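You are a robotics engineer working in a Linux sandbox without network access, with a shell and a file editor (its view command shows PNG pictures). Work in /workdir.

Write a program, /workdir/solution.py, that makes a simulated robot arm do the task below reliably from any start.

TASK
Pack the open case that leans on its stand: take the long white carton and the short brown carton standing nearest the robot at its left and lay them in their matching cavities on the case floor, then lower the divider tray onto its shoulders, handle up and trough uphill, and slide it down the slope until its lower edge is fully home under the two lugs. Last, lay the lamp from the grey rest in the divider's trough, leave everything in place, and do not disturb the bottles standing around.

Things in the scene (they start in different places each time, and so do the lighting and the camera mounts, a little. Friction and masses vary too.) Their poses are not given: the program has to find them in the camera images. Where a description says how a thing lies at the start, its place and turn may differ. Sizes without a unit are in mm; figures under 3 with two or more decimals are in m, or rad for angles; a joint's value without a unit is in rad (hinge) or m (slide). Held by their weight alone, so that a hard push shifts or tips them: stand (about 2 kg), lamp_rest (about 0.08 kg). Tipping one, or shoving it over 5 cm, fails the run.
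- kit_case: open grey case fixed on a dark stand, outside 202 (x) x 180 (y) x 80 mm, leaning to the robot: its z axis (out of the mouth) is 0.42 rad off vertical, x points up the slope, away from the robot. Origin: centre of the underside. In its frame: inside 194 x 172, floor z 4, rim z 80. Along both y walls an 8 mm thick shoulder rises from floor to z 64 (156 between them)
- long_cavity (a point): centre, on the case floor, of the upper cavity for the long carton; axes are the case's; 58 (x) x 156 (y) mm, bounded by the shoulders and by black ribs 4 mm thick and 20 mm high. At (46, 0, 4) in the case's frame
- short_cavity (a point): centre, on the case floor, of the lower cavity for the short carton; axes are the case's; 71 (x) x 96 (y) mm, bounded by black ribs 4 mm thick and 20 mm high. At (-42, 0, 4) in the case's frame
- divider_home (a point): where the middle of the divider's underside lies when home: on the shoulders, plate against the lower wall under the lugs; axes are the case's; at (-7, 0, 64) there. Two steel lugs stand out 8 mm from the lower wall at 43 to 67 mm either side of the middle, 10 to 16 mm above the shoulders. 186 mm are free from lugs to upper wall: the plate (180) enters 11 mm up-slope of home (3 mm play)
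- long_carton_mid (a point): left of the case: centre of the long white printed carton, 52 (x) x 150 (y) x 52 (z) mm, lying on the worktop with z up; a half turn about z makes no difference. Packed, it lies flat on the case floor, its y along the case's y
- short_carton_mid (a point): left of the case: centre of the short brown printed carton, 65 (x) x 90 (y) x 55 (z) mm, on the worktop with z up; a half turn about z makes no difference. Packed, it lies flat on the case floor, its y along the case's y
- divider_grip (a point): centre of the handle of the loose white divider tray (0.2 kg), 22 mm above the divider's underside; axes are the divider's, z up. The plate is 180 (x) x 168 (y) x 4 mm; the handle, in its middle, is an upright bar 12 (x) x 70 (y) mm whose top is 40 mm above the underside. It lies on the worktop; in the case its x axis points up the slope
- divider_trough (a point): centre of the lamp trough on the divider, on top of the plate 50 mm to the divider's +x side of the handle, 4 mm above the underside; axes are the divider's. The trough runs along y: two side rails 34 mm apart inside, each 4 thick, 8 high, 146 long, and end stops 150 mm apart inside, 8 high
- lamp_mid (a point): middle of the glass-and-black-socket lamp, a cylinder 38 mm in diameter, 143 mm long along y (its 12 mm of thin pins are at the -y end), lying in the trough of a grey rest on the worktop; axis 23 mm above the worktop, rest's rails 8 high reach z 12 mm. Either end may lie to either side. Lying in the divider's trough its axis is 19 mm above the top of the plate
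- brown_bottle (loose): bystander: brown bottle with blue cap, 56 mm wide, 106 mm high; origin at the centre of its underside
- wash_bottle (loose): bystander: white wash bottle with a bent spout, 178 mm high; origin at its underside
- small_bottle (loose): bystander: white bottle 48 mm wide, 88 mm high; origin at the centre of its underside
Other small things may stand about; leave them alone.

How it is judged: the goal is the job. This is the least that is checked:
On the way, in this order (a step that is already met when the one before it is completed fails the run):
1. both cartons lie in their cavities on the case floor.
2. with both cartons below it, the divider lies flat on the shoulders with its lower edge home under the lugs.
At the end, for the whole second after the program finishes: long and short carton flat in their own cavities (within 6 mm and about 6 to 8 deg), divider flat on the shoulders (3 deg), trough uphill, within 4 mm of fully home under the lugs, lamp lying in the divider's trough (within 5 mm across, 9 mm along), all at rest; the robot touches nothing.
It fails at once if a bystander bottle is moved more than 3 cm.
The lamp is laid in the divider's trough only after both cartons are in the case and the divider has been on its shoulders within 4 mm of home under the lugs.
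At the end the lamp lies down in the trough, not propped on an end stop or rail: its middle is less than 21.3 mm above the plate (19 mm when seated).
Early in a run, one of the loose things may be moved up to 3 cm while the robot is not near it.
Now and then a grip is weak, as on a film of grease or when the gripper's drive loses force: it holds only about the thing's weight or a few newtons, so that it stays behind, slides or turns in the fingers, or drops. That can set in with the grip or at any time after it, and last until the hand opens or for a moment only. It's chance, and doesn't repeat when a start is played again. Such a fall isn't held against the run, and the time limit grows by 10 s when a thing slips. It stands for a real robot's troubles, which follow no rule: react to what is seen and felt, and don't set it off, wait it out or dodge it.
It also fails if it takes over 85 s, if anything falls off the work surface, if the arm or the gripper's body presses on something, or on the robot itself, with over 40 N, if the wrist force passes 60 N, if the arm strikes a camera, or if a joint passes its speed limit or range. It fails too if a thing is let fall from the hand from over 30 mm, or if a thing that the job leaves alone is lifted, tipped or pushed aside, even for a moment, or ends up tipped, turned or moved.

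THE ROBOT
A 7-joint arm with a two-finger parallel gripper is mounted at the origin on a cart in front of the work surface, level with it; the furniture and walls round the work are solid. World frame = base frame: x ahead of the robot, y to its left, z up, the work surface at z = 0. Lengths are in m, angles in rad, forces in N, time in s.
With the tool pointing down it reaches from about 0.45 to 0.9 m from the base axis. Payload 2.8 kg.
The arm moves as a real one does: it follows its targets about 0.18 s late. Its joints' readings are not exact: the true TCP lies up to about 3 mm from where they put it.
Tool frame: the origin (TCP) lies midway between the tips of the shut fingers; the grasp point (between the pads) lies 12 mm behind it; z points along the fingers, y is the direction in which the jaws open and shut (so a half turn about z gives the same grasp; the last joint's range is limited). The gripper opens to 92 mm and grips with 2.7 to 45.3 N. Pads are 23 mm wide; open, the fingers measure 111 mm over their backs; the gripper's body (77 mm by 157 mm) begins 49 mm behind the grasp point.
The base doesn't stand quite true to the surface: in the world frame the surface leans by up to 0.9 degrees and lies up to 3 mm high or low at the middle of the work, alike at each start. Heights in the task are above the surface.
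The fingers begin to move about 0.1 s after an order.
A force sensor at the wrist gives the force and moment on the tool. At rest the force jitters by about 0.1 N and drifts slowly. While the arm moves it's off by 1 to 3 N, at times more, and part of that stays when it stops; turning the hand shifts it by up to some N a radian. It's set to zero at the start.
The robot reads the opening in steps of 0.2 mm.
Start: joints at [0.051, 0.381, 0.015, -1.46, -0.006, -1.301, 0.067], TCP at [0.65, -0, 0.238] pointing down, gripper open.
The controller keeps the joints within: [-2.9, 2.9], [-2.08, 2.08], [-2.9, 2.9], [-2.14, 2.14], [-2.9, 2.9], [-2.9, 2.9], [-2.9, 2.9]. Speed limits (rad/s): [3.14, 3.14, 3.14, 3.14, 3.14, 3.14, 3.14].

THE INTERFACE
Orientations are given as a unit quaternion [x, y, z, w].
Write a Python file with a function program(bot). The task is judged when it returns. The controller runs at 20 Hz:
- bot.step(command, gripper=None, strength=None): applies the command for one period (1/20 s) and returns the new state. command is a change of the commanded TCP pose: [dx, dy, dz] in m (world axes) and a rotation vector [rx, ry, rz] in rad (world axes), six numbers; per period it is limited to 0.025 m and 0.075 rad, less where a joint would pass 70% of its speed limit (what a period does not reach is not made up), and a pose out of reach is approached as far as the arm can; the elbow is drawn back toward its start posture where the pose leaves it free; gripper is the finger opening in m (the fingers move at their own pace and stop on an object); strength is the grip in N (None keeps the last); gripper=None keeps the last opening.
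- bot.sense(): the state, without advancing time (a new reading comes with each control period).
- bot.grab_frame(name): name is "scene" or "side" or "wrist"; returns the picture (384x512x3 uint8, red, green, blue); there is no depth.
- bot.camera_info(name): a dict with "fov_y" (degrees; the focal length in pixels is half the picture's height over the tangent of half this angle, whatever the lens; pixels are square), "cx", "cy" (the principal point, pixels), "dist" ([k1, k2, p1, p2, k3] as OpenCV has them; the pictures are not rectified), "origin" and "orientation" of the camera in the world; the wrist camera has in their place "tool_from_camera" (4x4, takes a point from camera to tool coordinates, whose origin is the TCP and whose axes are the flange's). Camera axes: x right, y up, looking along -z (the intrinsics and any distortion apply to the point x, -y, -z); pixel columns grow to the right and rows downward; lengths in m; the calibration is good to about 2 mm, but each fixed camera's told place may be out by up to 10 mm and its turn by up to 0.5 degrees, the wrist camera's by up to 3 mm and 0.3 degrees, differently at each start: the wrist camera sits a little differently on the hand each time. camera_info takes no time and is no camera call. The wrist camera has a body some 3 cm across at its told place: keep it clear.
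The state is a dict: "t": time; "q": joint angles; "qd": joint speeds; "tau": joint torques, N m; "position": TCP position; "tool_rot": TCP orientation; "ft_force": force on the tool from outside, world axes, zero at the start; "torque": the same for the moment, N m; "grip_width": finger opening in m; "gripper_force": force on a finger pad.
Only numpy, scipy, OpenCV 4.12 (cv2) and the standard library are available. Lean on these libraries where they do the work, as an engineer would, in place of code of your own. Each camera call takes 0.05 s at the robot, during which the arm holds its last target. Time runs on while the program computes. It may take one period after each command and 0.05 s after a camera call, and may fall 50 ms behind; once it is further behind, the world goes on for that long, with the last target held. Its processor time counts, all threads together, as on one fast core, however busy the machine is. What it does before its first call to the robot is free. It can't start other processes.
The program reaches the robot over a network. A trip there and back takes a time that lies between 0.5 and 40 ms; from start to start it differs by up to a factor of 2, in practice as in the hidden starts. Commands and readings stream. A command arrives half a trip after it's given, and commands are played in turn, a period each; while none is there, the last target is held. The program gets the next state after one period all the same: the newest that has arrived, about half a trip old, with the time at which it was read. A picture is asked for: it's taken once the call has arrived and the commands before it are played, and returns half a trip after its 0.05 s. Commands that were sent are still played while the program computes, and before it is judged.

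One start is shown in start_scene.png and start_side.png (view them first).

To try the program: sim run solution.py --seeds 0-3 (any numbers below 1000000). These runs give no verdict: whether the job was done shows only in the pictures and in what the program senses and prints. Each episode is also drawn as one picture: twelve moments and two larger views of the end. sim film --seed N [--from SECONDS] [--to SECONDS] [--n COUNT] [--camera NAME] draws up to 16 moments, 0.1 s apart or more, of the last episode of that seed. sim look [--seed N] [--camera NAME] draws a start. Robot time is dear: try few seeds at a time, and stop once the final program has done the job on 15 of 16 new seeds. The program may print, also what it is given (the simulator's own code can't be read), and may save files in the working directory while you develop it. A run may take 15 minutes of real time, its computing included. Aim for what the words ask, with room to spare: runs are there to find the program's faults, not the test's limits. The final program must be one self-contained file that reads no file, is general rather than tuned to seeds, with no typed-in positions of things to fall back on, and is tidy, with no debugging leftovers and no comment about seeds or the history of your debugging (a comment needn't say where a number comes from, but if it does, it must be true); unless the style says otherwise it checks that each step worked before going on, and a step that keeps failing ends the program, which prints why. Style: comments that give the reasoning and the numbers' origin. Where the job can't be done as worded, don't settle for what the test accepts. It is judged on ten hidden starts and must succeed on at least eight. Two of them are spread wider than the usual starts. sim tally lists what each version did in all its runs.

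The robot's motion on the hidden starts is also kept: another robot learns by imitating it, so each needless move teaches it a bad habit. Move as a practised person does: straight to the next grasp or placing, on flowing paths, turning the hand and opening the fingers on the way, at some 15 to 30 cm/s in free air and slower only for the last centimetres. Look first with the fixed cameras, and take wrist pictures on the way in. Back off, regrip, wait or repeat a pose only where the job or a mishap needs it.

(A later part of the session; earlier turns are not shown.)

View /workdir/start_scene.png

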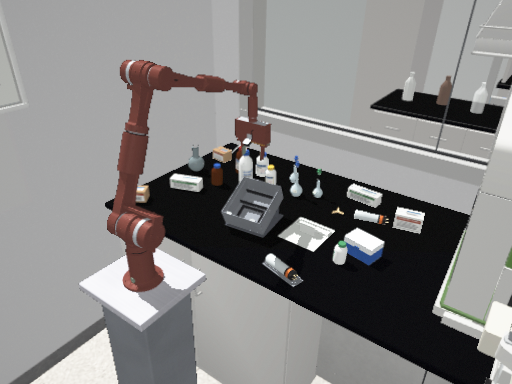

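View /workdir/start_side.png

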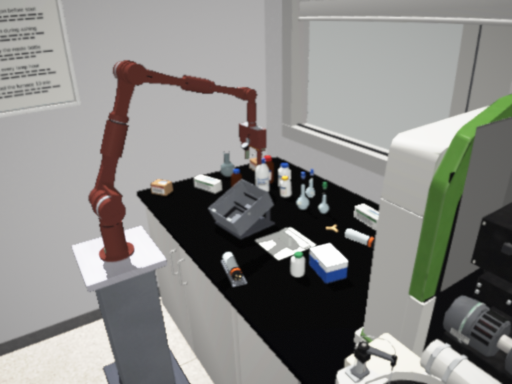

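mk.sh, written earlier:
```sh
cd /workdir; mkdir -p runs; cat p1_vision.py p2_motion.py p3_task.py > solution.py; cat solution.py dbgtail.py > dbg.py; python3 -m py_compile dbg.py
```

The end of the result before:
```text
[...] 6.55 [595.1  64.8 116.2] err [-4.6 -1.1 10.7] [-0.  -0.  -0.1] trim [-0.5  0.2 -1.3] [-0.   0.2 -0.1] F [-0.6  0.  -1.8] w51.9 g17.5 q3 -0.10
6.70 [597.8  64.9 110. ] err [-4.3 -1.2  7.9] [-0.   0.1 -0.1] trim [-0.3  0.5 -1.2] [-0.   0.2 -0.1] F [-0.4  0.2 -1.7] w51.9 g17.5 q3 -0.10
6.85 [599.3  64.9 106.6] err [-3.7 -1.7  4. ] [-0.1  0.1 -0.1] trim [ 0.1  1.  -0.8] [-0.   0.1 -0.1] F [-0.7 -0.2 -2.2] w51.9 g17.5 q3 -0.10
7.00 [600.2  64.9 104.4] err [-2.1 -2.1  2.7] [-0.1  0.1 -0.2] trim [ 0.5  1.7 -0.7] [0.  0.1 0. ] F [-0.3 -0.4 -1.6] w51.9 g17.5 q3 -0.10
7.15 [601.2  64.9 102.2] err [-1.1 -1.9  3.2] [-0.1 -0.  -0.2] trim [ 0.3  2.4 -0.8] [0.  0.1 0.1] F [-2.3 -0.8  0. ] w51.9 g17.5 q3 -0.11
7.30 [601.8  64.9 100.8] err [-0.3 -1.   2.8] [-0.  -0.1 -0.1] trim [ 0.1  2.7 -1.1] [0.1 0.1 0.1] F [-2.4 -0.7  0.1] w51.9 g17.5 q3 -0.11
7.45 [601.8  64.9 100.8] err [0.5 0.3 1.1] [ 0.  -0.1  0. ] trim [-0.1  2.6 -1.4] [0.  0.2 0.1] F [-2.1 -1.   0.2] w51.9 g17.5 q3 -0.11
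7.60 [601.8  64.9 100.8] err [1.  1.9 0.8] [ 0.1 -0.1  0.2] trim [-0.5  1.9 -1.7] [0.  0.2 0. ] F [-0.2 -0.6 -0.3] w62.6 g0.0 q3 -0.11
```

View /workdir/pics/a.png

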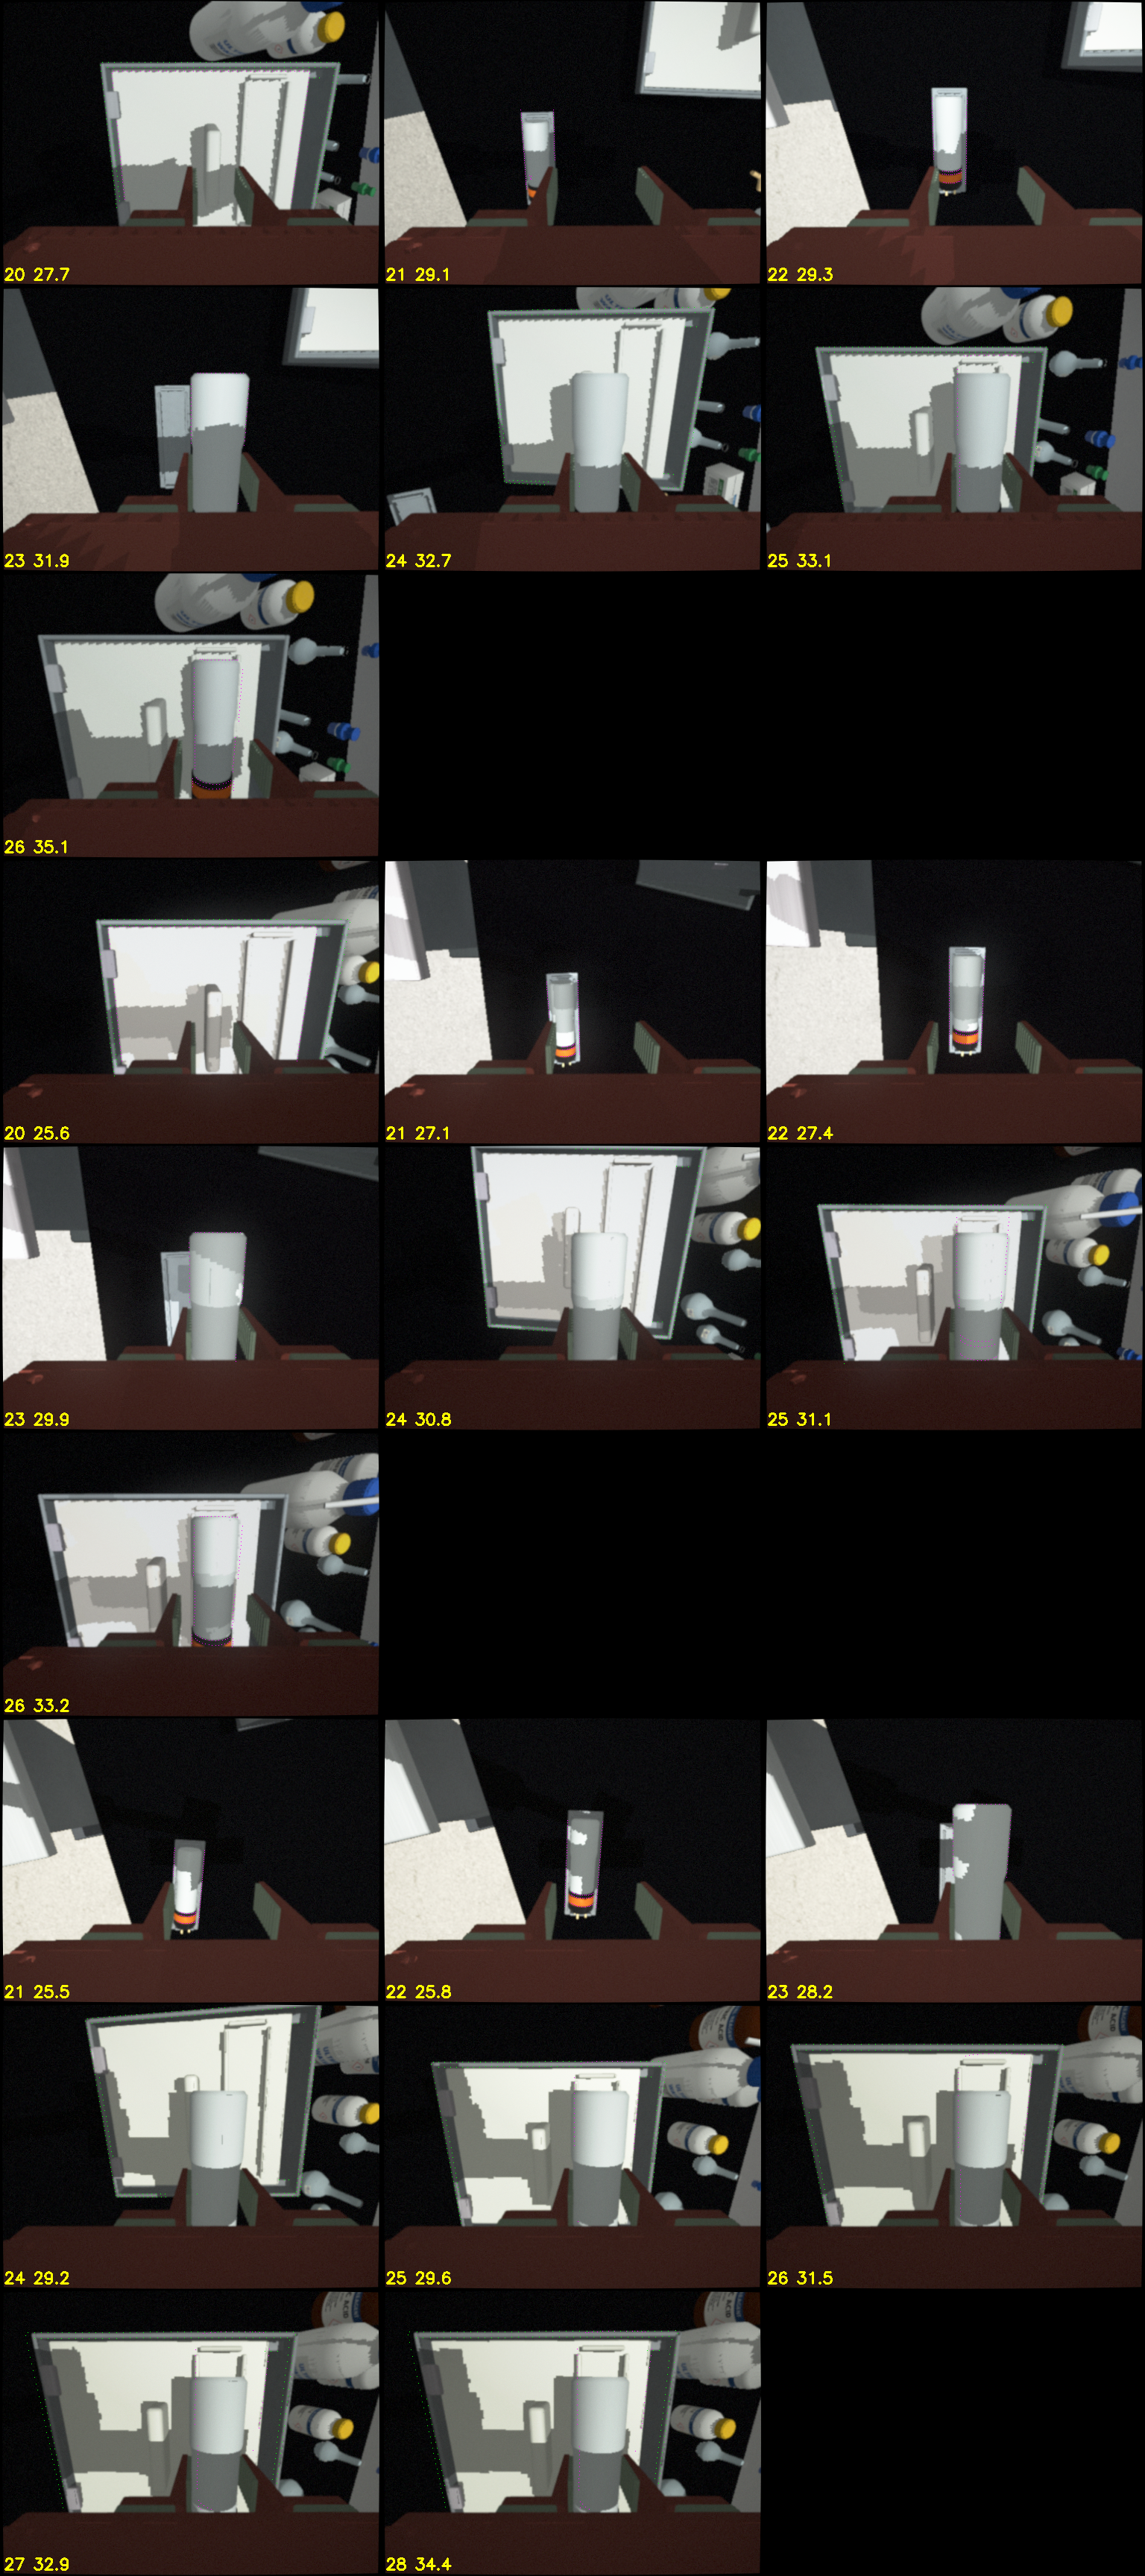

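```bash
cd /workdir; python3 - <<'E'
import pickle,numpy as np
np.set_printoptions(precision=2,suppress=True,linewidth=220)
for r in range(8):
    L=pickle.load(open(f'runs/{r}.pkl','rb'));o=[];last=None
    for s,ref,tr,h in L['steps']:
        if h and (last is None or abs(s['gripper_force']-last)>1): o.append((round(s['t'],1),h[:3],round(s['gripper_force'],1)));last=s['gripper_force']
        if not h:last=None
    print(r,o)
L=pickle.load(open('runs/6.pkl','rb'))
for s,ref,tr,h in L['steps']:
    if 11.3<s['t']<13.2: print('%.2f'%s['t'],s['q'],ref[:3]*1e3,(s['position']-ref[:3])*1e3,tr[:3]*1e3)
E
```

```text
0 [(4.1, 'lon', 22.0), (11.9, 'sho', 22.0), (20.4, 'div', 32.0)]
1 [(4.0, 'lon', 22.0), (12.2, 'sho', 22.0), (20.6, 'div', 32.0)]
2 [(3.9, 'lon', 22.0), (12.1, 'sho', 22.0), (20.2, 'div', 32.0), (29.2, 'lam', 22.0)]
3 [(4.3, 'lon', 22.0), (13.3, 'sho', 22.0), (22.0, 'div', 32.0), (31.1, 'lam', 22.0), (32.3, 'lam', 17.6), (32.3, 'lam', 22.0)]
4 [(4.0, 'lon', 22.0)]
5 [(4.4, 'lon', 22.0), (12.6, 'sho', 22.0), (20.3, 'div', 31.9), (29.0, 'lam', 22.0)]
6 [(3.4, 'lon', 22.0), (4.3, 'lon', 18.0), (11.0, 'sho', 22.0), (18.4, 'div', 32.0), (27.3, 'lam', 22.0)]
7 [(3.9, 'lon', 22.0), (13.9, 'sho', 22.0), (23.2, 'div', 31.9), (34.4, 'lam', 22.0)]
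11.31 [ 0.62  0.35  0.   -1.95  0.   -0.86 -1.04] [449.22 269.64  88.77] [ -1.6    0.12 -38.2 ] [ 0.22  1.33 -1.35]
11.36 [ 0.62  0.34 -0.   -1.95  0.   -0.87 -1.05] [449.78 266.09 101.56] [ -1.35   4.16 -42.17] [ 0.23  1.33 -1.36]
11.41 [ 0.62  0.32 -0.   -1.94  0.   -0.89 -1.05] [450.71 260.26 114.4 ] [ -1.88   9.83 -45.  ] [ 0.23  1.34 -1.36]
11.46 [ 0.62  0.3  -0.01 -1.94  0.   -0.91 -1.05] [451.97 252.29 126.8 ] [ -2.83  16.75 -46.41] [ 0.23  1.34 -1.36]
11.51 [ 0.62  0.28 -0.01 -1.93  0.   -0.93 -1.05] [454.82 234.35 145.6 ] [ -5.13  32.13 -53.48] [ 0.23  1.35 -1.37]
11.62 [ 0.62  0.23 -0.03 -1.93 -0.01 -0.96 -1.05] [458.37 211.98 159.74] [ -5.08  40.43 -36.95] [ 0.21  1.37 -1.38]
11.68 [ 0.62  0.21 -0.04 -1.94 -0.02 -0.96 -1.06] [460.69 197.35 165.21] [ -6.02  48.58 -32.61] [ 0.21  1.36 -1.38]
11.72 [ 0.62  0.18 -0.05 -1.95 -0.03 -0.96 -1.06] [463.12 182.03 168.31] [ -6.38  55.53 -26.68] [ 0.2   1.36 -1.38]
11.78 [ 0.62  0.15 -0.06 -1.96 -0.05 -0.95 -1.07] [465.61 166.37 168.97] [ -6.81  58.46 -18.38] [ 0.19  1.37 -1.39]
11.82 [ 0.61  0.13 -0.07 -1.98 -0.06 -0.94 -1.07] [468.09 150.73 168.8 ] [ -7.83  58.93 -10.98] [ 0.18  1.37 -1.39]
11.88 [ 0.61  0.1  -0.09 -2.   -0.08 -0.92 -1.07] [470.52 135.45 168.62] [-7.78 58.99 -5.91] [ 0.18  1.37 -1.39]
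11.93 [ 0.6   0.08 -0.11 -2.02 -0.1  -0.89 -1.08] [472.83 120.89 168.44] [-7.56 58.15 -2.62] [ 0.17  1.37 -1.39]
11.97 [ 0.6   0.06 -0.13 -2.05 -0.12 -0.86 -1.09] [474.97 107.37 168.27] [-7.32 56.14 -0.76] [ 0.17  1.37 -1.39]
12.03 [ 0.6   0.04 -0.15 -2.07 -0.13 -0.83 -1.09] [476.91  95.21 168.12] [-6.86 52.8   0.27] [ 0.16  1.37 -1.39]
12.07 [ 0.62  0.02 -0.2  -2.09 -0.15 -0.79 -1.1 ] [479.58  78.38 167.94] [-7.2  54.12  0.9 ] [ 0.15  1.37 -1.39]
12.20 [ 0.73  0.01 -0.36 -2.12 -0.18 -0.73 -1.1 ] [481.33  67.33 167.02] [-5.33 32.93  1.58] [ 0.14  1.39 -1.4 ]
12.25 [ 0.78  0.01 -0.42 -2.12 -0.19 -0.71 -1.11] [481.89  63.84 165.24] [-4.99 30.39  3.22] [ 0.17  1.26 -1.41]
12.30 [ 0.84  0.01 -0.48 -2.13 -0.19 -0.7  -1.11] [482.07  62.7  162.83] [-4.41 26.28  5.71] [ 0.2   1.07 -1.43]
12.35 [ 0.89  0.01 -0.54 -2.13 -0.19 -0.68 -1.11] [482.07  62.7  160.24] [-3.7  21.34  7.63] [ 0.3   0.55 -1.45]
12.40 [ 0.95  0.02 -0.6  -2.13 -0.19 -0.67 -1.12] [482.07  62.7  157.95] [-3.14 17.21  8.53] [ 0.47 -0.31 -1.48]
12.45 [ 0.99  0.03 -0.65 -2.13 -0.18 -0.65 -1.12] [482.07  62.7  156.39] [-2.8  14.74  8.2 ] [ 0.68 -1.37 -1.5 ]
12.50 [ 1.03  0.04 -0.7  -2.13 -0.17 -0.64 -1.13] [482.07  62.7  155.86] [-2.54 13.11  6.68] [ 0.92 -2.55 -1.55]
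12.55 [ 1.07  0.05 -0.74 -2.13 -0.16 -0.63 -1.13] [482.07  62.7  155.86] [-2.37 12.15  4.74] [ 1.17 -3.82 -1.66]
12.67 [ 1.14  0.06 -0.81 -2.13 -0.15 -0.61 -1.15] [482.24  62.82 155.29] [-2.45 12.98  2.61] [ 1.71 -6.99 -1.99]
12.72 [ 1.17  0.07 -0.83 -2.13 -0.14 -0.61 -1.15] [482.52  62.98 154.42] [-2.4  12.44  3.03] [ 1.87 -8.17 -2.1 ]
12.77 [ 1.19  0.08 -0.86 -2.13 -0.13 -0.6  -1.16] [482.96  63.15 153.15] [-2.58 10.81  3.65] [ 1.97 -8.92 -2.13]
12.82 [ 1.21  0.08 -0.88 -2.13 -0.12 -0.59 -1.17] [483.59  63.31 151.47] [-2.75  9.27  4.58] [ 2.05 -9.63 -2.14]
12.87 [ 1.23  0.09 -0.91 -2.13 -0.11 -0.59 -1.18] [484.43  63.41 149.39] [-3.1   7.94  5.7 ] [  2.11 -10.23  -2.13]
12.92 [ 1.25  0.1  -0.92 -2.13 -0.09 -0.58 -1.19] [485.48  63.44 146.93] [-3.54  6.92  6.98] [  2.15 -10.72  -2.11]
12.97 [ 1.25  0.11 -0.93 -2.13 -0.08 -0.57 -1.2 ] [486.69  63.47 144.13] [-3.87  6.15  8.26] [  2.16 -11.1   -2.09]
13.02 [ 1.25  0.12 -0.94 -2.13 -0.06 -0.56 -1.21] [488.03  63.49 141.04] [-4.41  5.44  9.38] [  2.16 -11.4   -2.06]
13.07 [ 1.25  0.13 -0.94 -2.13 -0.05 -0.55 -1.23] [489.47  63.52 137.69] [-5.    5.05 10.5 ] [  2.18 -11.66  -2.03]
13.12 [ 1.25  0.14 -0.94 -2.13 -0.03 -0.55 -1.25] [491.02  63.55 134.11] [-5.44  4.79 11.67] [  2.19 -11.9   -2.01]
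13.17 [ 1.23  0.15 -0.94 -2.13 -0.01 -0.54 -1.26] [492.65  63.58 130.34] [-5.77  3.55 12.79] [  2.2  -12.05  -2.01]
```

```bash
cd /workdir; python3 - <<'E'
s=open('p1_vision.py').read()
a=s.index('class LampShape');b=s.index('def case_shape')
s=s[:a]+'''class LampShape(Blocks):
    """The lamp's outline; its steps, and its rest's base, were measured in wrist pictures.
    The rings of its socket always show. What else does depends on what is behind it: the glass
    against "black", the socket against "white", and in the grey "rest" that one's long edges."""

    RINGS = ((-28.6, 1), (-33.3, -1), (-46, 1))  # y, and the brighter way along the axis
    SIDES = {"black": ((22, 66, 19, 1), (-26, 8, 17.3, 1), (-45, -34, 19, 1)),  # y from, y to, radius,
             "white": ((-56, -29, 19, -1),), "rest": ()}  # and +1 if brighter than what is behind
    BAND_Y = -0.040  # middle of the orange band

    def __init__(self):
        super().__init__([((-13, -60, -13), (13, 71.5, 19))])
        self.corners = grid((-19, 19), (-71.5, 71.5), (-19, 19)) * MM
        self.behind = "rest"
        self.add_box_edges(((-25, -70, -23), (25, 70, -19)), LIGHT, (1,), step=4)

    def outline(self, eye):
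        def radial(angle):
            return np.c_[np.sin(angle), np.zeros_like(angle), np.cos(angle)]

        facing = np.arctan2(eye[0], eye[2])
        arc = facing + span(0.9, 0.15)
        out, tangent = radial(arc), radial(arc + np.pi / 2)
        parts = [((out * 19 + Y * y) * MM, tangent, Y * way) for y, way in self.RINGS]
        if self.behind != "white" and eye[1] < 0.08:  # from further along, the end face blurs this edge
            parts.append(((out * 17.5 + Y * 71) * MM, tangent, -Y))
        if self.behind == "rest":
            parts.append(super().outline(eye))
        graze = np.arccos(0.019 / max(np.hypot(eye[0], eye[2]), 0.02))
        for y0, y1, radius, sign in self.SIDES[self.behind]:
            for out in radial(facing + np.array([-graze, graze])):
                parts.append(((out * radius + np.outer(np.arange(y0, y1, 2.5), Y)) * MM, Y, -sign * out))
        return tuple(np.concatenate([np.broadcast_to(part[k], part[0].shape) for part in parts])
                     for k in range(3))


'''+s[b:]
s=s.replace("LampShape(in_rest=True)","LampShape()")
s=s.replace("opening=0.076, strength=22","opening=0.076, strength=34").replace("opening=0.088, strength=22","opening=0.088, strength=34").replace("opening=0.034, strength=32","opening=0.034, strength=36").replace("opening=0.062, strength=22","opening=0.062, strength=24")
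s=s.replace('''Grips are ten times the weight or more, yet let a thing slip
    # before the wrist is overloaded.''','''The grips are firm, as the narrow pads resist turning poorly;
    # the glass gets less.''')
s=s.replace('''    in_hand: np.ndarray = None  # in the tool frame, while it is held
''','''    in_hand: np.ndarray = None  # in the tool frame, while it is held
    spot: np.ndarray = None  # its pose on the worktop, where it can be put back
    astray: bool = False  # lying in or on the case, but not as it should
''')
s=s.replace('''def trough_side''','''def find_astray(view, thing, case, others):
    """A thing that fell in or against the case, at any turn and tipped up to 0.6 rad."""
    x, y = case[:2, 3]
    near = replace(thing, rest=0.11 - thing.mark[2])  # look for its colour at the case's mid height
    yaws = span(1.4, 0.2) if not thing.mark[:2].any() else span(3, 0.2)
    tips = grid(span(0.4, 0.2), span(0.6 if not thing.mark[:2].any() else 0, 0.2), [0])
    turns = [case[:3, :3] @ turn(Z * yaw) @ turn(tip) for yaw in yaws for tip in tips]
    matches = []
    for spot in colour_spots(view, near, (x - 0.2, x + 0.14, y - 0.17, y + 0.17), [], count=2):
        middle = np.r_[spot, 0.115]
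        ray = (middle - view.eye) / (view.eye[2] - middle[2])
        across = flat_shifts(0.4 * thing.mark_size, max(0.004, thing.mark_size / 16))
        shifts = (across + ray * span(0.05, 0.025)[:, None, None]).reshape(-1, 3)
        poses = [frame(middle - R @ thing.mark, R) for R in turns]
        for T in search(view, thing.shape, poses, shifts, 3, keep=10):
            match = fit(view, thing.shape, T, ADRIFT, others, (8, 6, 4, 3, 2))
            if shows_colour(view, thing, match.pose):
                matches.append(match)
        if best_of(matches).merit > 0.8:
            break
    return best_of(matches)


def trough_side''')
s=s.replace("from dataclasses import dataclass","from dataclasses import dataclass, replace")
s=s.replace('''
# Where to look, as (x from, to, y from, to): the part of the worktop within the arm's reach.
WORKTOP = (0.26, 0.78, -0.55, 0.52)
''','''ADRIFT = (0.02, 0.02, 0.02, 0.15, 0.15, 0.15)
''')
open('p1_vision.py','w').write(s)

s=open('p2_motion.py').read()
a=s.index('        if not self.touching:\n            gap');b=s.index('    def pace')
s=s[:a]+'''        if self.touching:
            return
        error = self.expected - to_coords(self.pose) - self.trim
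        error[5] = wrap(error[5])
        # Joint friction makes the hand wander by 3 mm, and the model errs by 3% of the lag. Chasing
        # that only adds to it, so just what is beyond it is made up briskly.
        behind = size(command - self.expected)
        if size(error) > 0.004 + 0.03 * behind:
            self.adrift_until = state["t"] + 0.4
        self.trim += error * (0.3 if state["t"] < self.adrift_until else 0.05 / (1 + (behind / 0.015) ** 2))

    def settle(self):
        """Wait, but only if motion that the controller dropped is still being made up."""
        for _ in range(40):
            if self.state["t"] > self.adrift_until:
                break
            self.tick()

'''+s[b:]
s=s.replace('''The controller drops what it cannot reach, and the elbow's swivel pulls the hand
        aside. Both show as a gap to the lag model, which is trimmed away when slow and free."""''','''The controller drops what it cannot reach in a period, as when the elbow meets its
        limit. That shows as a gap to the lag model, and is trimmed away while the hand is free."""''')
s=s.replace("self.expected, self.trim = self.goal, np.zeros(6)","self.expected, self.trim, self.adrift_until = self.goal, np.zeros(6), 0.0")
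s=s.replace('''def ease(u):''','''def size(delta):
    """Of a change of coordinates: how far it moves the ends of what is held."""
    return np.linalg.norm(delta * (1, 1, 1, 0.1, 0.1, 0.1))


def ease(u):''')
s=s.replace('''    def tick(self):''','''    def brake(self):
        """Give up the rest of the motion smoothly, with the second half of a short stroke."""
        here, ahead = self.path([0, self.PERIOD])
        delta = (ahead - here) / self.PERIOD * 0.4 / (np.pi / 2)
        self.goal, self.strokes = here + delta / 2, [(delta, self.clock - 0.2, 0.4)]

    def tick(self):''')
s=s.replace('''        if self.held and self.state["grip_width"] < self.held.width - 0.006:
            raise Mishap(f"the {self.held.name} slipped out of the fingers")
''','''        if self.held:
            if self.state["grip_width"] < self.held.width - 0.006:
                lost, self.held = self.held, None
                raise Mishap(f"the {lost.name} slipped out of the fingers")
            if self.state["gripper_force"] < 0.9 * self.held.strength:
                self.strength = 45  # the grip is sagging: use all there is
''')
s=s.replace('''    def open_to(self, opening):''','''    def open_to(self, opening):''')
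open('p2_motion.py','w').write(s)

s=open('p3_task.py').read()
# ---- run loop
s=s.replace('''                    if attempt:
                        self.recover(thing)
                    self.fetch(thing)
                    place(thing)
                    break''','''                    if attempt:
                        self.recover(thing)
                    if thing.name not in self.packed:
                        self.fetch(thing)
                        place(thing)
                    break''')
s=s.replace('''                self.arm.held = None
                return''','''                self.arm.held = None
                self.arm.brake()
                self.arm.finish()
                return''')
a=s.index('    def fetch');b=s.index('    # ---- putting in')
s=s[:a]+'''    def sight(self, thing, view, wide):
        """Update a lying thing's pose from a wrist picture; False if it is not made out."""
        others = self.in_the_way()
        if thing.astray:
            match = fit(view, thing.shape, thing.pose, ADRIFT, others, (6, 4, 3, 2))
        else:
            match = Match() if wide else fit(view, thing.shape, thing.pose, ON_WORKTOP, others, (6, 4, 3, 2))
            if match.agree < 0.85 or not shows_colour(view, thing, match.pose):
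                match = find_again(view, thing, others)
        self.note_bottles(view)
        if match.merit > 0.7:
            self.take_pose(thing, match, view)
        return match.merit > 0.7

    def approach(self, thing):
        """Go to just above the grasp. A first picture from high up catches a thing that is some
        centimetres off or was moved; a second, close and slow, gives the last millimetres."""
        arm = self.arm
        self.travel(self.choose_grasp(thing) @ ABOVE)
        self.until_within(0.04)
        if not thing.astray and self.sight(thing, arm.look(), wide=True):
            arm.steer(self.choose_grasp(thing) @ ABOVE)
        arm.finish(early=0.3)
        return self.sight(thing, arm.look(), wide=False) or thing.astray

    def fetch(self, thing):
        arm = self.arm
        self.trough_seen = thing.spot is not None
        if thing.pose is None:
            match = self.spot(thing, self.start_views, self.zone(thing))
            if match.merit > 0.75:
                self.take_pose(thing, match, None)
        # In the case there is little room for the fingers.
        arm.opening = thing.width + 0.018 if thing.astray else thing.opening
        if thing.pose is None or not self.approach(thing):
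            self.look_around(thing, self.zone(thing))
            if not self.approach(thing):
                raise Mishap(f"the {thing.name} is not where it was seen")
        grasp = self.choose_grasp(thing)
        if size(to_coords(grasp @ ABOVE) - arm.goal) > 0.008:
            arm.steer(grasp @ ABOVE)
            arm.finish(early=0.2)
        else:
            arm.go(grasp @ ABOVE, 0.35)
        arm.settle()
        arm.go(grasp, 1.4 if thing.astray else 0.95)
        arm.finish(early=1.1 if thing.astray else 0.6)
        if arm.press(grasp[:3, 2], 0, 0, limit=7) is not None and size(to_coords(grasp) - arm.goal) > 0.008:
            raise Mishap(f"the fingers met something on the way down to the {thing.name}")
        arm.close_on(thing)
        arm.touching = False
        thing.in_hand = inv(arm.pose) @ thing.pose
        thing.in_hand[1, 3] = 0  # the jaws have centred it
        if not thing.astray:
            thing.spot = thing.pose

'''+s[b:]
s=s.replace('''        thing.pose = match.pose
        if thing is self.divider:
            # Until the trough has been seen, it is taken to be on the far side.
            side = trough_side(view, thing.pose) if view.tool is not None else 0''','''        thing.pose = match.pose if thing.astray else on_worktop(match.pose[:2, 3], heading(match.pose), thing.rest)
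        if thing is self.divider:
            # Until the wrist camera has seen the trough, it is taken to be on the far side.
            side = trough_side(view, match.pose) if view else 0''')
s=s.replace("thing.pose = thing.pose @ HALF_TURN\n            self.trough_seen |= abs(side) > 0.05","thing.pose = thing.pose @ HALF_TURN\n            self.trough_seen |= abs(side) > 0.05")
s=s.replace("self.trough_seen = thing.spot is not None\n        ","self.trough_seen = False\n        ")
s=s.replace('''        self.start_views = [self.arm.look(name) for name in ("scene", "side", "wrist")]
        scene, side, wrist = self.start_views
''','''        # In order of trust: the side camera is blurred.
        scene, wrist, side = self.start_views = [self.arm.look(name) for name in ("scene", "wrist", "side")]
''')
s=s.replace("        self.packed = {}","        self.start_views, self.trough_seen = [], False\n        self.packed = {}")
s=s.replace("HOME = frame","ABOVE = frame(-Z * HOVER)\nHOME = frame")
s=s.replace('''        elif thing is self.lamp:
            return thing.pose @ flip''','''        elif thing is self.lamp or thing.astray:
            return thing.pose @ flip''')
s=s.replace("(way_in, points","(way_down, points").replace("way_in = np.array([hand","way_down = np.array([hand")
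s=s.replace('''        crossing = stroke_time(across)
''','''        # Near the elbow's limit the arm has to swivel, which takes time.
        crossing = stroke_time(across) * (1.25 if reach_to_spare(pose) < 0.04 else 1)
''')
a=s.index('    def carry');b=s.index('def program')
s=s[:a]+'''    def lift_out(self, thing):
        """Raise a held thing square out of the case, until it is over the rim."""
        corners = apply(inv(self.case) @ self.arm.pose @ thing.in_hand, thing.shape.corners)
        self.arm.touching = False
        self.arm.shift(self.case[:3, 2] * max(RIM + 0.02 - corners[:, 2].min(), 0.02))
        self.arm.finish(early=0.1)

    def carry(self, thing, way_in):
        """Bring the thing to the start of its way in, measuring it and the case on the way."""
        arm = self.arm

        def start():
            return self.hand_for(thing, way_in()[0][0])

        if thing.astray:
            self.lift_out(thing)
            self.measure_in_hand(arm.look(), thing, first=True)
            self.travel(start())
        else:
            # The lamp has to be well off its rest to have black behind it.
            lifted = arm.goal[2] + (0.12 if thing is self.lamp else 0.04)
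            self.travel(start(), lift=0.06)
            arm.run_until(lambda: arm.state["position"][2] > lifted)
            change = self.measure_in_hand(arm.look(), thing, first=True)
            if change is None or np.linalg.norm(change[:3]) > 0.012 or np.linalg.norm(change[3:]) > 0.15:
                raise Mishap(f"the {thing.name} is slipping in the fingers")
            arm.steer(start())
            self.until_within(0.035)
            # The stand may have been shoved early on; by the divider's turn the case is well known.
            self.measure_case(arm.look(), wide=thing in (self.long, self.short))
            arm.steer(start())
        arm.finish()

    def lower(self, thing, way_in, slack, limit=4.5):
        """Follow the way in, a list of (pose in the case, start, duration), then creep on until
        the seat is felt. A contact more than the slack too high is an edge caught: lift off,
        look again and shy away from that side."""
        arm = self.arm
        aim = np.zeros(3)
        for _ in range(3):
            arm.settle()
            view = arm.look()
            if thing is not self.lamp:  # its glass cannot be told from the white divider
                self.measure_in_hand(view, thing)
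            if not self.measure_case(view) and thing in (self.long, self.short):
                self.measure_case(view, wide=True)
            down = -self.case[:3, 2]
            steps = [(self.hand_for(thing, frame(aim) @ T), *timing) for T, *timing in way_in()]
            if abs(thing.in_hand[0, 2]) > (0.6 if thing is self.divider else 0.33):
                raise Mishap(f"the {thing.name} has turned too far in the fingers")
            off = size(to_coords(steps[0][0]) - arm.goal)
            arm.go(steps[0][0], 0.3 + 15 * off)
            if off > 0.004:
                arm.finish(early=0.1)
            for hand, start, duration in steps[1:]:
                arm.go(hand, duration, start)
            contact = arm.press(down, CREEP + 0.005, 0.016, limit)
            short = (steps[-1][0][:3, 3] - arm.pose[:3, 3]) @ down + CREEP
            if contact is None or short < slack:
                return
            print(f"{arm.state['t']:.1f} s: the {thing.name} caught {short / MM:.0f} mm above its seat")
            lever = self.case[:3, :3].T @ np.cross(contact[:3], contact[3:]) * (1, 1, 0)
            aim -= 0.0012 * lever / (np.linalg.norm(lever) + 1e-9)
            arm.go(steps[0][0])
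            arm.wait(0.3)
            arm.touching = False
            arm.finish()
        raise Mishap(f"the {thing.name} does not go in")

    def draw_back(self, clear):
        """Back along the fingers, until their tips are so far over the handle or the rim."""
        arm = self.arm
        top = 0.104 if self.long.name in self.packed and self.short.name in self.packed else RIM

        def height():
            return apply(inv(self.case), arm.path(0)[0, :3])[2] - top

        arm.shift(-arm.pose[:3, 2] * (clear + 0.028 - height()))
        arm.run_until(lambda: height() > clear)

    def lies_right(self, thing, T):
        """Whether a thing at T in the case's frame is packed; a little inside what is asked."""
        seat, tolerance, tilt = self.seat(thing)
        turned = T[:3, :3] @ (HALF_TURN[:3, :3] if thing.symmetric and T[1, 1] < 0 else np.eye(3))
        angle = np.linalg.norm(turned[[0, 2], 1]) if thing is self.lamp else np.linalg.norm(rotvec(turned))
        return (np.abs(T[:3, 3] - seat[:3, 3]) < np.multiply(tolerance, MM)).all() and angle < tilt

    def seat(self, thing):
        """Its packed pose in the case's frame, and how far off (mm, rad) it may be seen to lie."""
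        if thing is self.divider:
            return HOME, (3, 4, 4), 0.045
        if thing is self.lamp:
            plate = self.packed[self.divider.name][1]
            return frame((plate[0, 3] + 0.05, plate[1, 3], HOME[2, 3] + 0.023)), (4.5, 8, 5), 0.1
        return frame((0.046 if thing is self.long else -0.042, 0, 0.004 + thing.rest)), (5.5, 5.5, 5), 0.09

    def let_go(self, thing, opening, clear=0.022):
        """Open, draw back, and see on the way out that the thing lies right."""
        expected = self.seat(thing)[0]
        if (inv(self.case) @ self.arm.pose @ thing.in_hand)[1, 1] < 0:
            expected = expected @ HALF_TURN
        self.arm.open_to(opening)
        self.draw_back(clear)
        view = self.arm.look()
        self.measure_case(view, also=(thing.shape, self.case @ expected))
        spread = (0.003, 0.003, 0.002, 0.015, 0.015, 0.02)
        match = fit(view, thing.shape, self.case @ expected, spread, self.in_the_way(), (6, 4, 3, 2), self.case[:3, :3])
        lies = inv(self.case) @ match.pose
        if match.agree < 0.55 or not self.lies_right(thing, lies):
            raise Mishap(f"the {thing.name} is not seen to lie right")
        self.packed[thing.name] = thing, lies

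    def least_short(self, thing, pose, spare, most):
        """By how little to fall short of the case's tilt, to have so much reach to spare."""
        return next((angle for angle in np.arange(0, most, 0.02)
                     if reach_to_spare(self.hand_for(thing, pose(angle))) > spare), most)

    def place_carton(self, thing):
        middle, half = self.seat(thing)[0][0, 3], thing.shape.corners[-1]
        mouth = 0.064 if thing is self.long else 0.024  # between the shoulders, or the ribs

        def standing(short_of):
            """Near the base the arm cannot tilt as far as the case. The carton then goes in on its
            uphill edge, centred between the 20 mm ribs, and settles as the jaws open."""
            edge = middle + half[0] * np.cos(short_of) - 0.01 * np.tan(short_of)
            return frame((edge, 0, 0.004), turn(Y * short_of)) @ frame((-half[0], 0, half[2]))

        def way_in():
            short_of = self.least_short(thing, standing, 0.0, 0.3)
            # Above the rim the elbow is at its tightest, so the last of the tilt comes on the way down.
            above = self.least_short(thing, lambda a: frame(Z * RIM) @ standing(a), 0.05, 0.3)
            return edge_first(standing(short_of), 0.004, half[1], mouth, 0.003, standing(max(above, short_of)))

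        self.carry(thing, way_in)
        self.lower(thing, way_in, slack=0.008)
        self.let_go(thing, thing.width + 0.016)

    def place_divider(self, thing):
        arm = self.arm

        def way_in():
            entry = frame(X * 0.011) @ HOME
            return edge_first(entry, HOME[2, 3], 0.084, RIM, 0.002, entry)

        lies = inv(self.case) @ thing.pose
        on_shoulders = thing.astray and abs(lies[2, 3] - HOME[2, 3]) < 0.004 and lies[2, 2] > np.cos(0.06)
        if not on_shoulders:
            self.carry(thing, way_in)
            self.lower(thing, way_in, slack=0.005)
        downhill = -self.case[:3, 0]
        arm.shift(self.case[:3, 2] * 0.0007, 0.1)  # unload it, so that friction is not taken for the wall
        if not on_shoulders:
            arm.shift(downhill * 0.006, 0.45)
        arm.press(downhill, 0.018 if on_shoulders else 0.012, 0.014)
        self.let_go(thing, 0.03)

    def place_lamp(self, thing):
        def way_in():
            """Into the trough, nearly against the lower rail, which it would roll to. Being round,
            it needs no more of the case's tilt than the arm reaches with ease."""
            def lying(short_of):
                return self.seat(thing)[0] @ frame(-X * 0.0005, turn(Y * short_of))

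            seat = lying(self.least_short(thing, lying, 0.02, 0.12))
            return [(frame(Z * 0.04) @ seat, 0, 0), (frame(Z * CREEP) @ seat, 0, 0.9)]

        thing.shape.behind = "black"
        self.carry(thing, way_in)
        self.lower(thing, way_in, slack=0.004, limit=7)  # enough to level a lamp that has turned a little
        thing.shape.behind = "white"
        self.let_go(thing, 0.052, clear=0.06)  # from lower down, the hand hides the socket

    # ---- after a mishap

    def put_back(self, thing):
        """Set a thing that is held badly down where it came from, to take it afresh."""
        arm = self.arm
        if np.abs(apply(inv(self.case), arm.pose[:3, 3])[:2]).max() < 0.1:
            self.lift_out(thing)
        hand = thing.spot @ inv(thing.in_hand)
        self.travel(frame(Z * 0.02) @ hand)
        arm.finish(early=0.1)
        arm.shift(-Z * 0.012, 0.5)
        arm.press(-Z, 0.03, 0.025, limit=6)
        arm.open_to(thing.opening)
        thing.pose, thing.astray = thing.spot, False
        arm.shift(Z * 0.05)

    def recover(self, thing):
        """Free the hand, then find where the thing has got to."""
        arm = self.arm
        arm.brake()
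        if arm.held:
            self.put_back(thing)
        where = arm.goal[:2]
        by_case = np.abs(apply(inv(self.case), arm.goal[:3])[:2]).max() < 0.1
        arm.opening = thing.width + 0.018 if by_case else thing.opening
        arm.wait(0.3)
        arm.touching = False
        if by_case:
            self.draw_back(0.0)
        elif arm.goal[2] < 0.11:
            arm.shift(Z * (0.11 - arm.goal[2]))
        arm.finish()
        zone = (max(where[0] - 0.2, 0.26), min(where[0] + 0.2, 0.76),
                max(where[1] - 0.25, -0.55), min(where[1] + 0.25, 0.52))
        searches = [self.seek_on_worktop, self.seek_in_case]
        if not any(seek(thing, zone) for seek in (searches[::-1] if by_case else searches)):
            thing.astray = False
            self.look_around(thing, zone)

    def seek_on_worktop(self, thing, zone):
        thing.astray = False
        for camera in ("wrist", "scene", "side"):
            view = self.arm.look(camera)
            for behind in ("rest", "black") if thing is self.lamp else (None,):
                if behind:
                    thing.shape.behind, thing.rest = behind, 0.023 if behind == "rest" else 0.019
                match = self.spot(thing, [view], zone)
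                if match.merit > 0.8:
                    self.take_pose(thing, match, view if camera == "wrist" else None)
                    return True
        return False

    def seek_in_case(self, thing, zone):
        arm = self.arm
        # From here the wrist camera has the whole case in view, clear of the fingers.
        self.travel(self.case @ frame((0.02, -0.045, RIM + 0.11), turn(Y * 0.2) @ SQUARE))
        arm.opening = 0.09
        arm.finish()
        view = arm.look()
        self.measure_case(view)
        if thing is self.lamp:
            thing.shape.behind = "white"
        match = find_astray(view, thing, self.case, self.in_the_way())
        if match.merit < 0.6:
            return False
        thing.astray = True
        self.take_pose(thing, match, view)
        lies = inv(self.case) @ thing.pose
        if self.lies_right(thing, lies):
            self.packed[thing.name] = thing, lies
        return True


def edge_first(seat, bottom, half_width, mouth, play, start):
    """A way in for a thing whose play to either side is no more than the hand's wander. Its left
    edge, 12 mm lower than the right, dips into the mouth wide of the left wall and closes up to
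    it; the right edge then comes down with all the play to itself."""
    tilt = 0.012 / (2 * half_width)

    def tipped(T, aside, height):
        return frame((0, half_width + aside, height), turn(-X * tilt)) @ frame((0, -half_width, -bottom)) @ T

    dip = 0.35 + 3 * np.sqrt(RIM + 0.014 - mouth) / 1.6
    rest = 0.6 + 14 * max(mouth - 0.013 - bottom, 0)
    return [(tipped(start, -play, RIM + 0.008), 0, 0),
            (tipped(seat, -play, mouth - 0.005), 0, dip),
            (tipped(seat, play, mouth - 0.008), dip - 0.15, 0.35),
            (frame(Z * CREEP) @ seat, dip + 0.08, rest)]


'''+s[b:]
s=s.replace("3 * np.sqrt(RIM + 0.014 - mouth) / 1.6","1.9 * np.sqrt(RIM + 0.014 - mouth)")
open('p3_task.py','w').write(s)
E
sh mk.sh; sim run dbg.py --seeds 5-7; sim run dbg.py --seeds 11-11
```

```text
seed 5: ran (41.33 s)
  peaks (forces smoothed over 0.04 s; joint_speed as a share of its limit): {'wrist_N': 12.47, 'joint_speed': 0.32}
  printed:
    packed
    run 8
seed 6: ran (51.35 s)
  peaks (forces smoothed over 0.04 s; joint_speed as a share of its limit): {'wrist_N': 28.16, 'joint_speed': 0.39}
  printed:
    34.5 s: the lamp caught 7 mm above its seat
    35.9 s: the lamp caught 7 mm above its seat
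    37.4 s: the lamp caught 6 mm above its seat
    37.9 s: the lamp does not go in
    packed
    run 9
seed 7: ran (83.11 s)
  peaks (forces smoothed over 0.04 s; joint_speed as a share of its limit): {'wrist_N': 26.67, 'joint_speed': 0.56}
  printed:
    38.0 s: the lamp caught 10 mm above its seat
    39.4 s: the lamp caught 7 mm above its seat
    40.9 s: the lamp caught 6 mm above its seat
    41.4 s: the lamp does not go in
    50.7 s: the lamp caught 8 mm above its seat
    52.5 s: the lamp caught 10 mm above its seat
    54.3 s: the lamp caught 10 mm above its seat
    54.7 s: the lamp does not go in
    64.2 s: the lamp caught 8 mm above its seat
    66.0 s: the lamp caught 10 mm above its seat
    67.8 s: the lamp caught 11 mm above its seat
    68.2 s: the lamp does not go in
    77.6 s: the lamp caught 8 mm above its seat
    79.3 s: the lamp caught 10 mm above its seat
    81.1 s: the lamp caught 11 mm above its seat
    81.5 s: the lamp does not go in
    gave up on the lamp after 4 tries
    run 10
seed 5 drawn, picture: /workdir/pics/film_31_5.png
seed 6 drawn, picture: /workdir/pics/film_31_6.png
seed 7 drawn, picture: /workdir/pics/film_31_7.png
3 run
seed 11: ran (41.54 s)
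  peaks (forces smoothed over 0.04 s; joint_speed as a share of its limit): {'wrist_N': 14.11, 'joint_speed': 0.57}
  printed:
    14.4 s: the short carton is not where it was seen
    packed
    run 11
seed 11 drawn, picture: /workdir/pics/film_32_11.png
1 run
```

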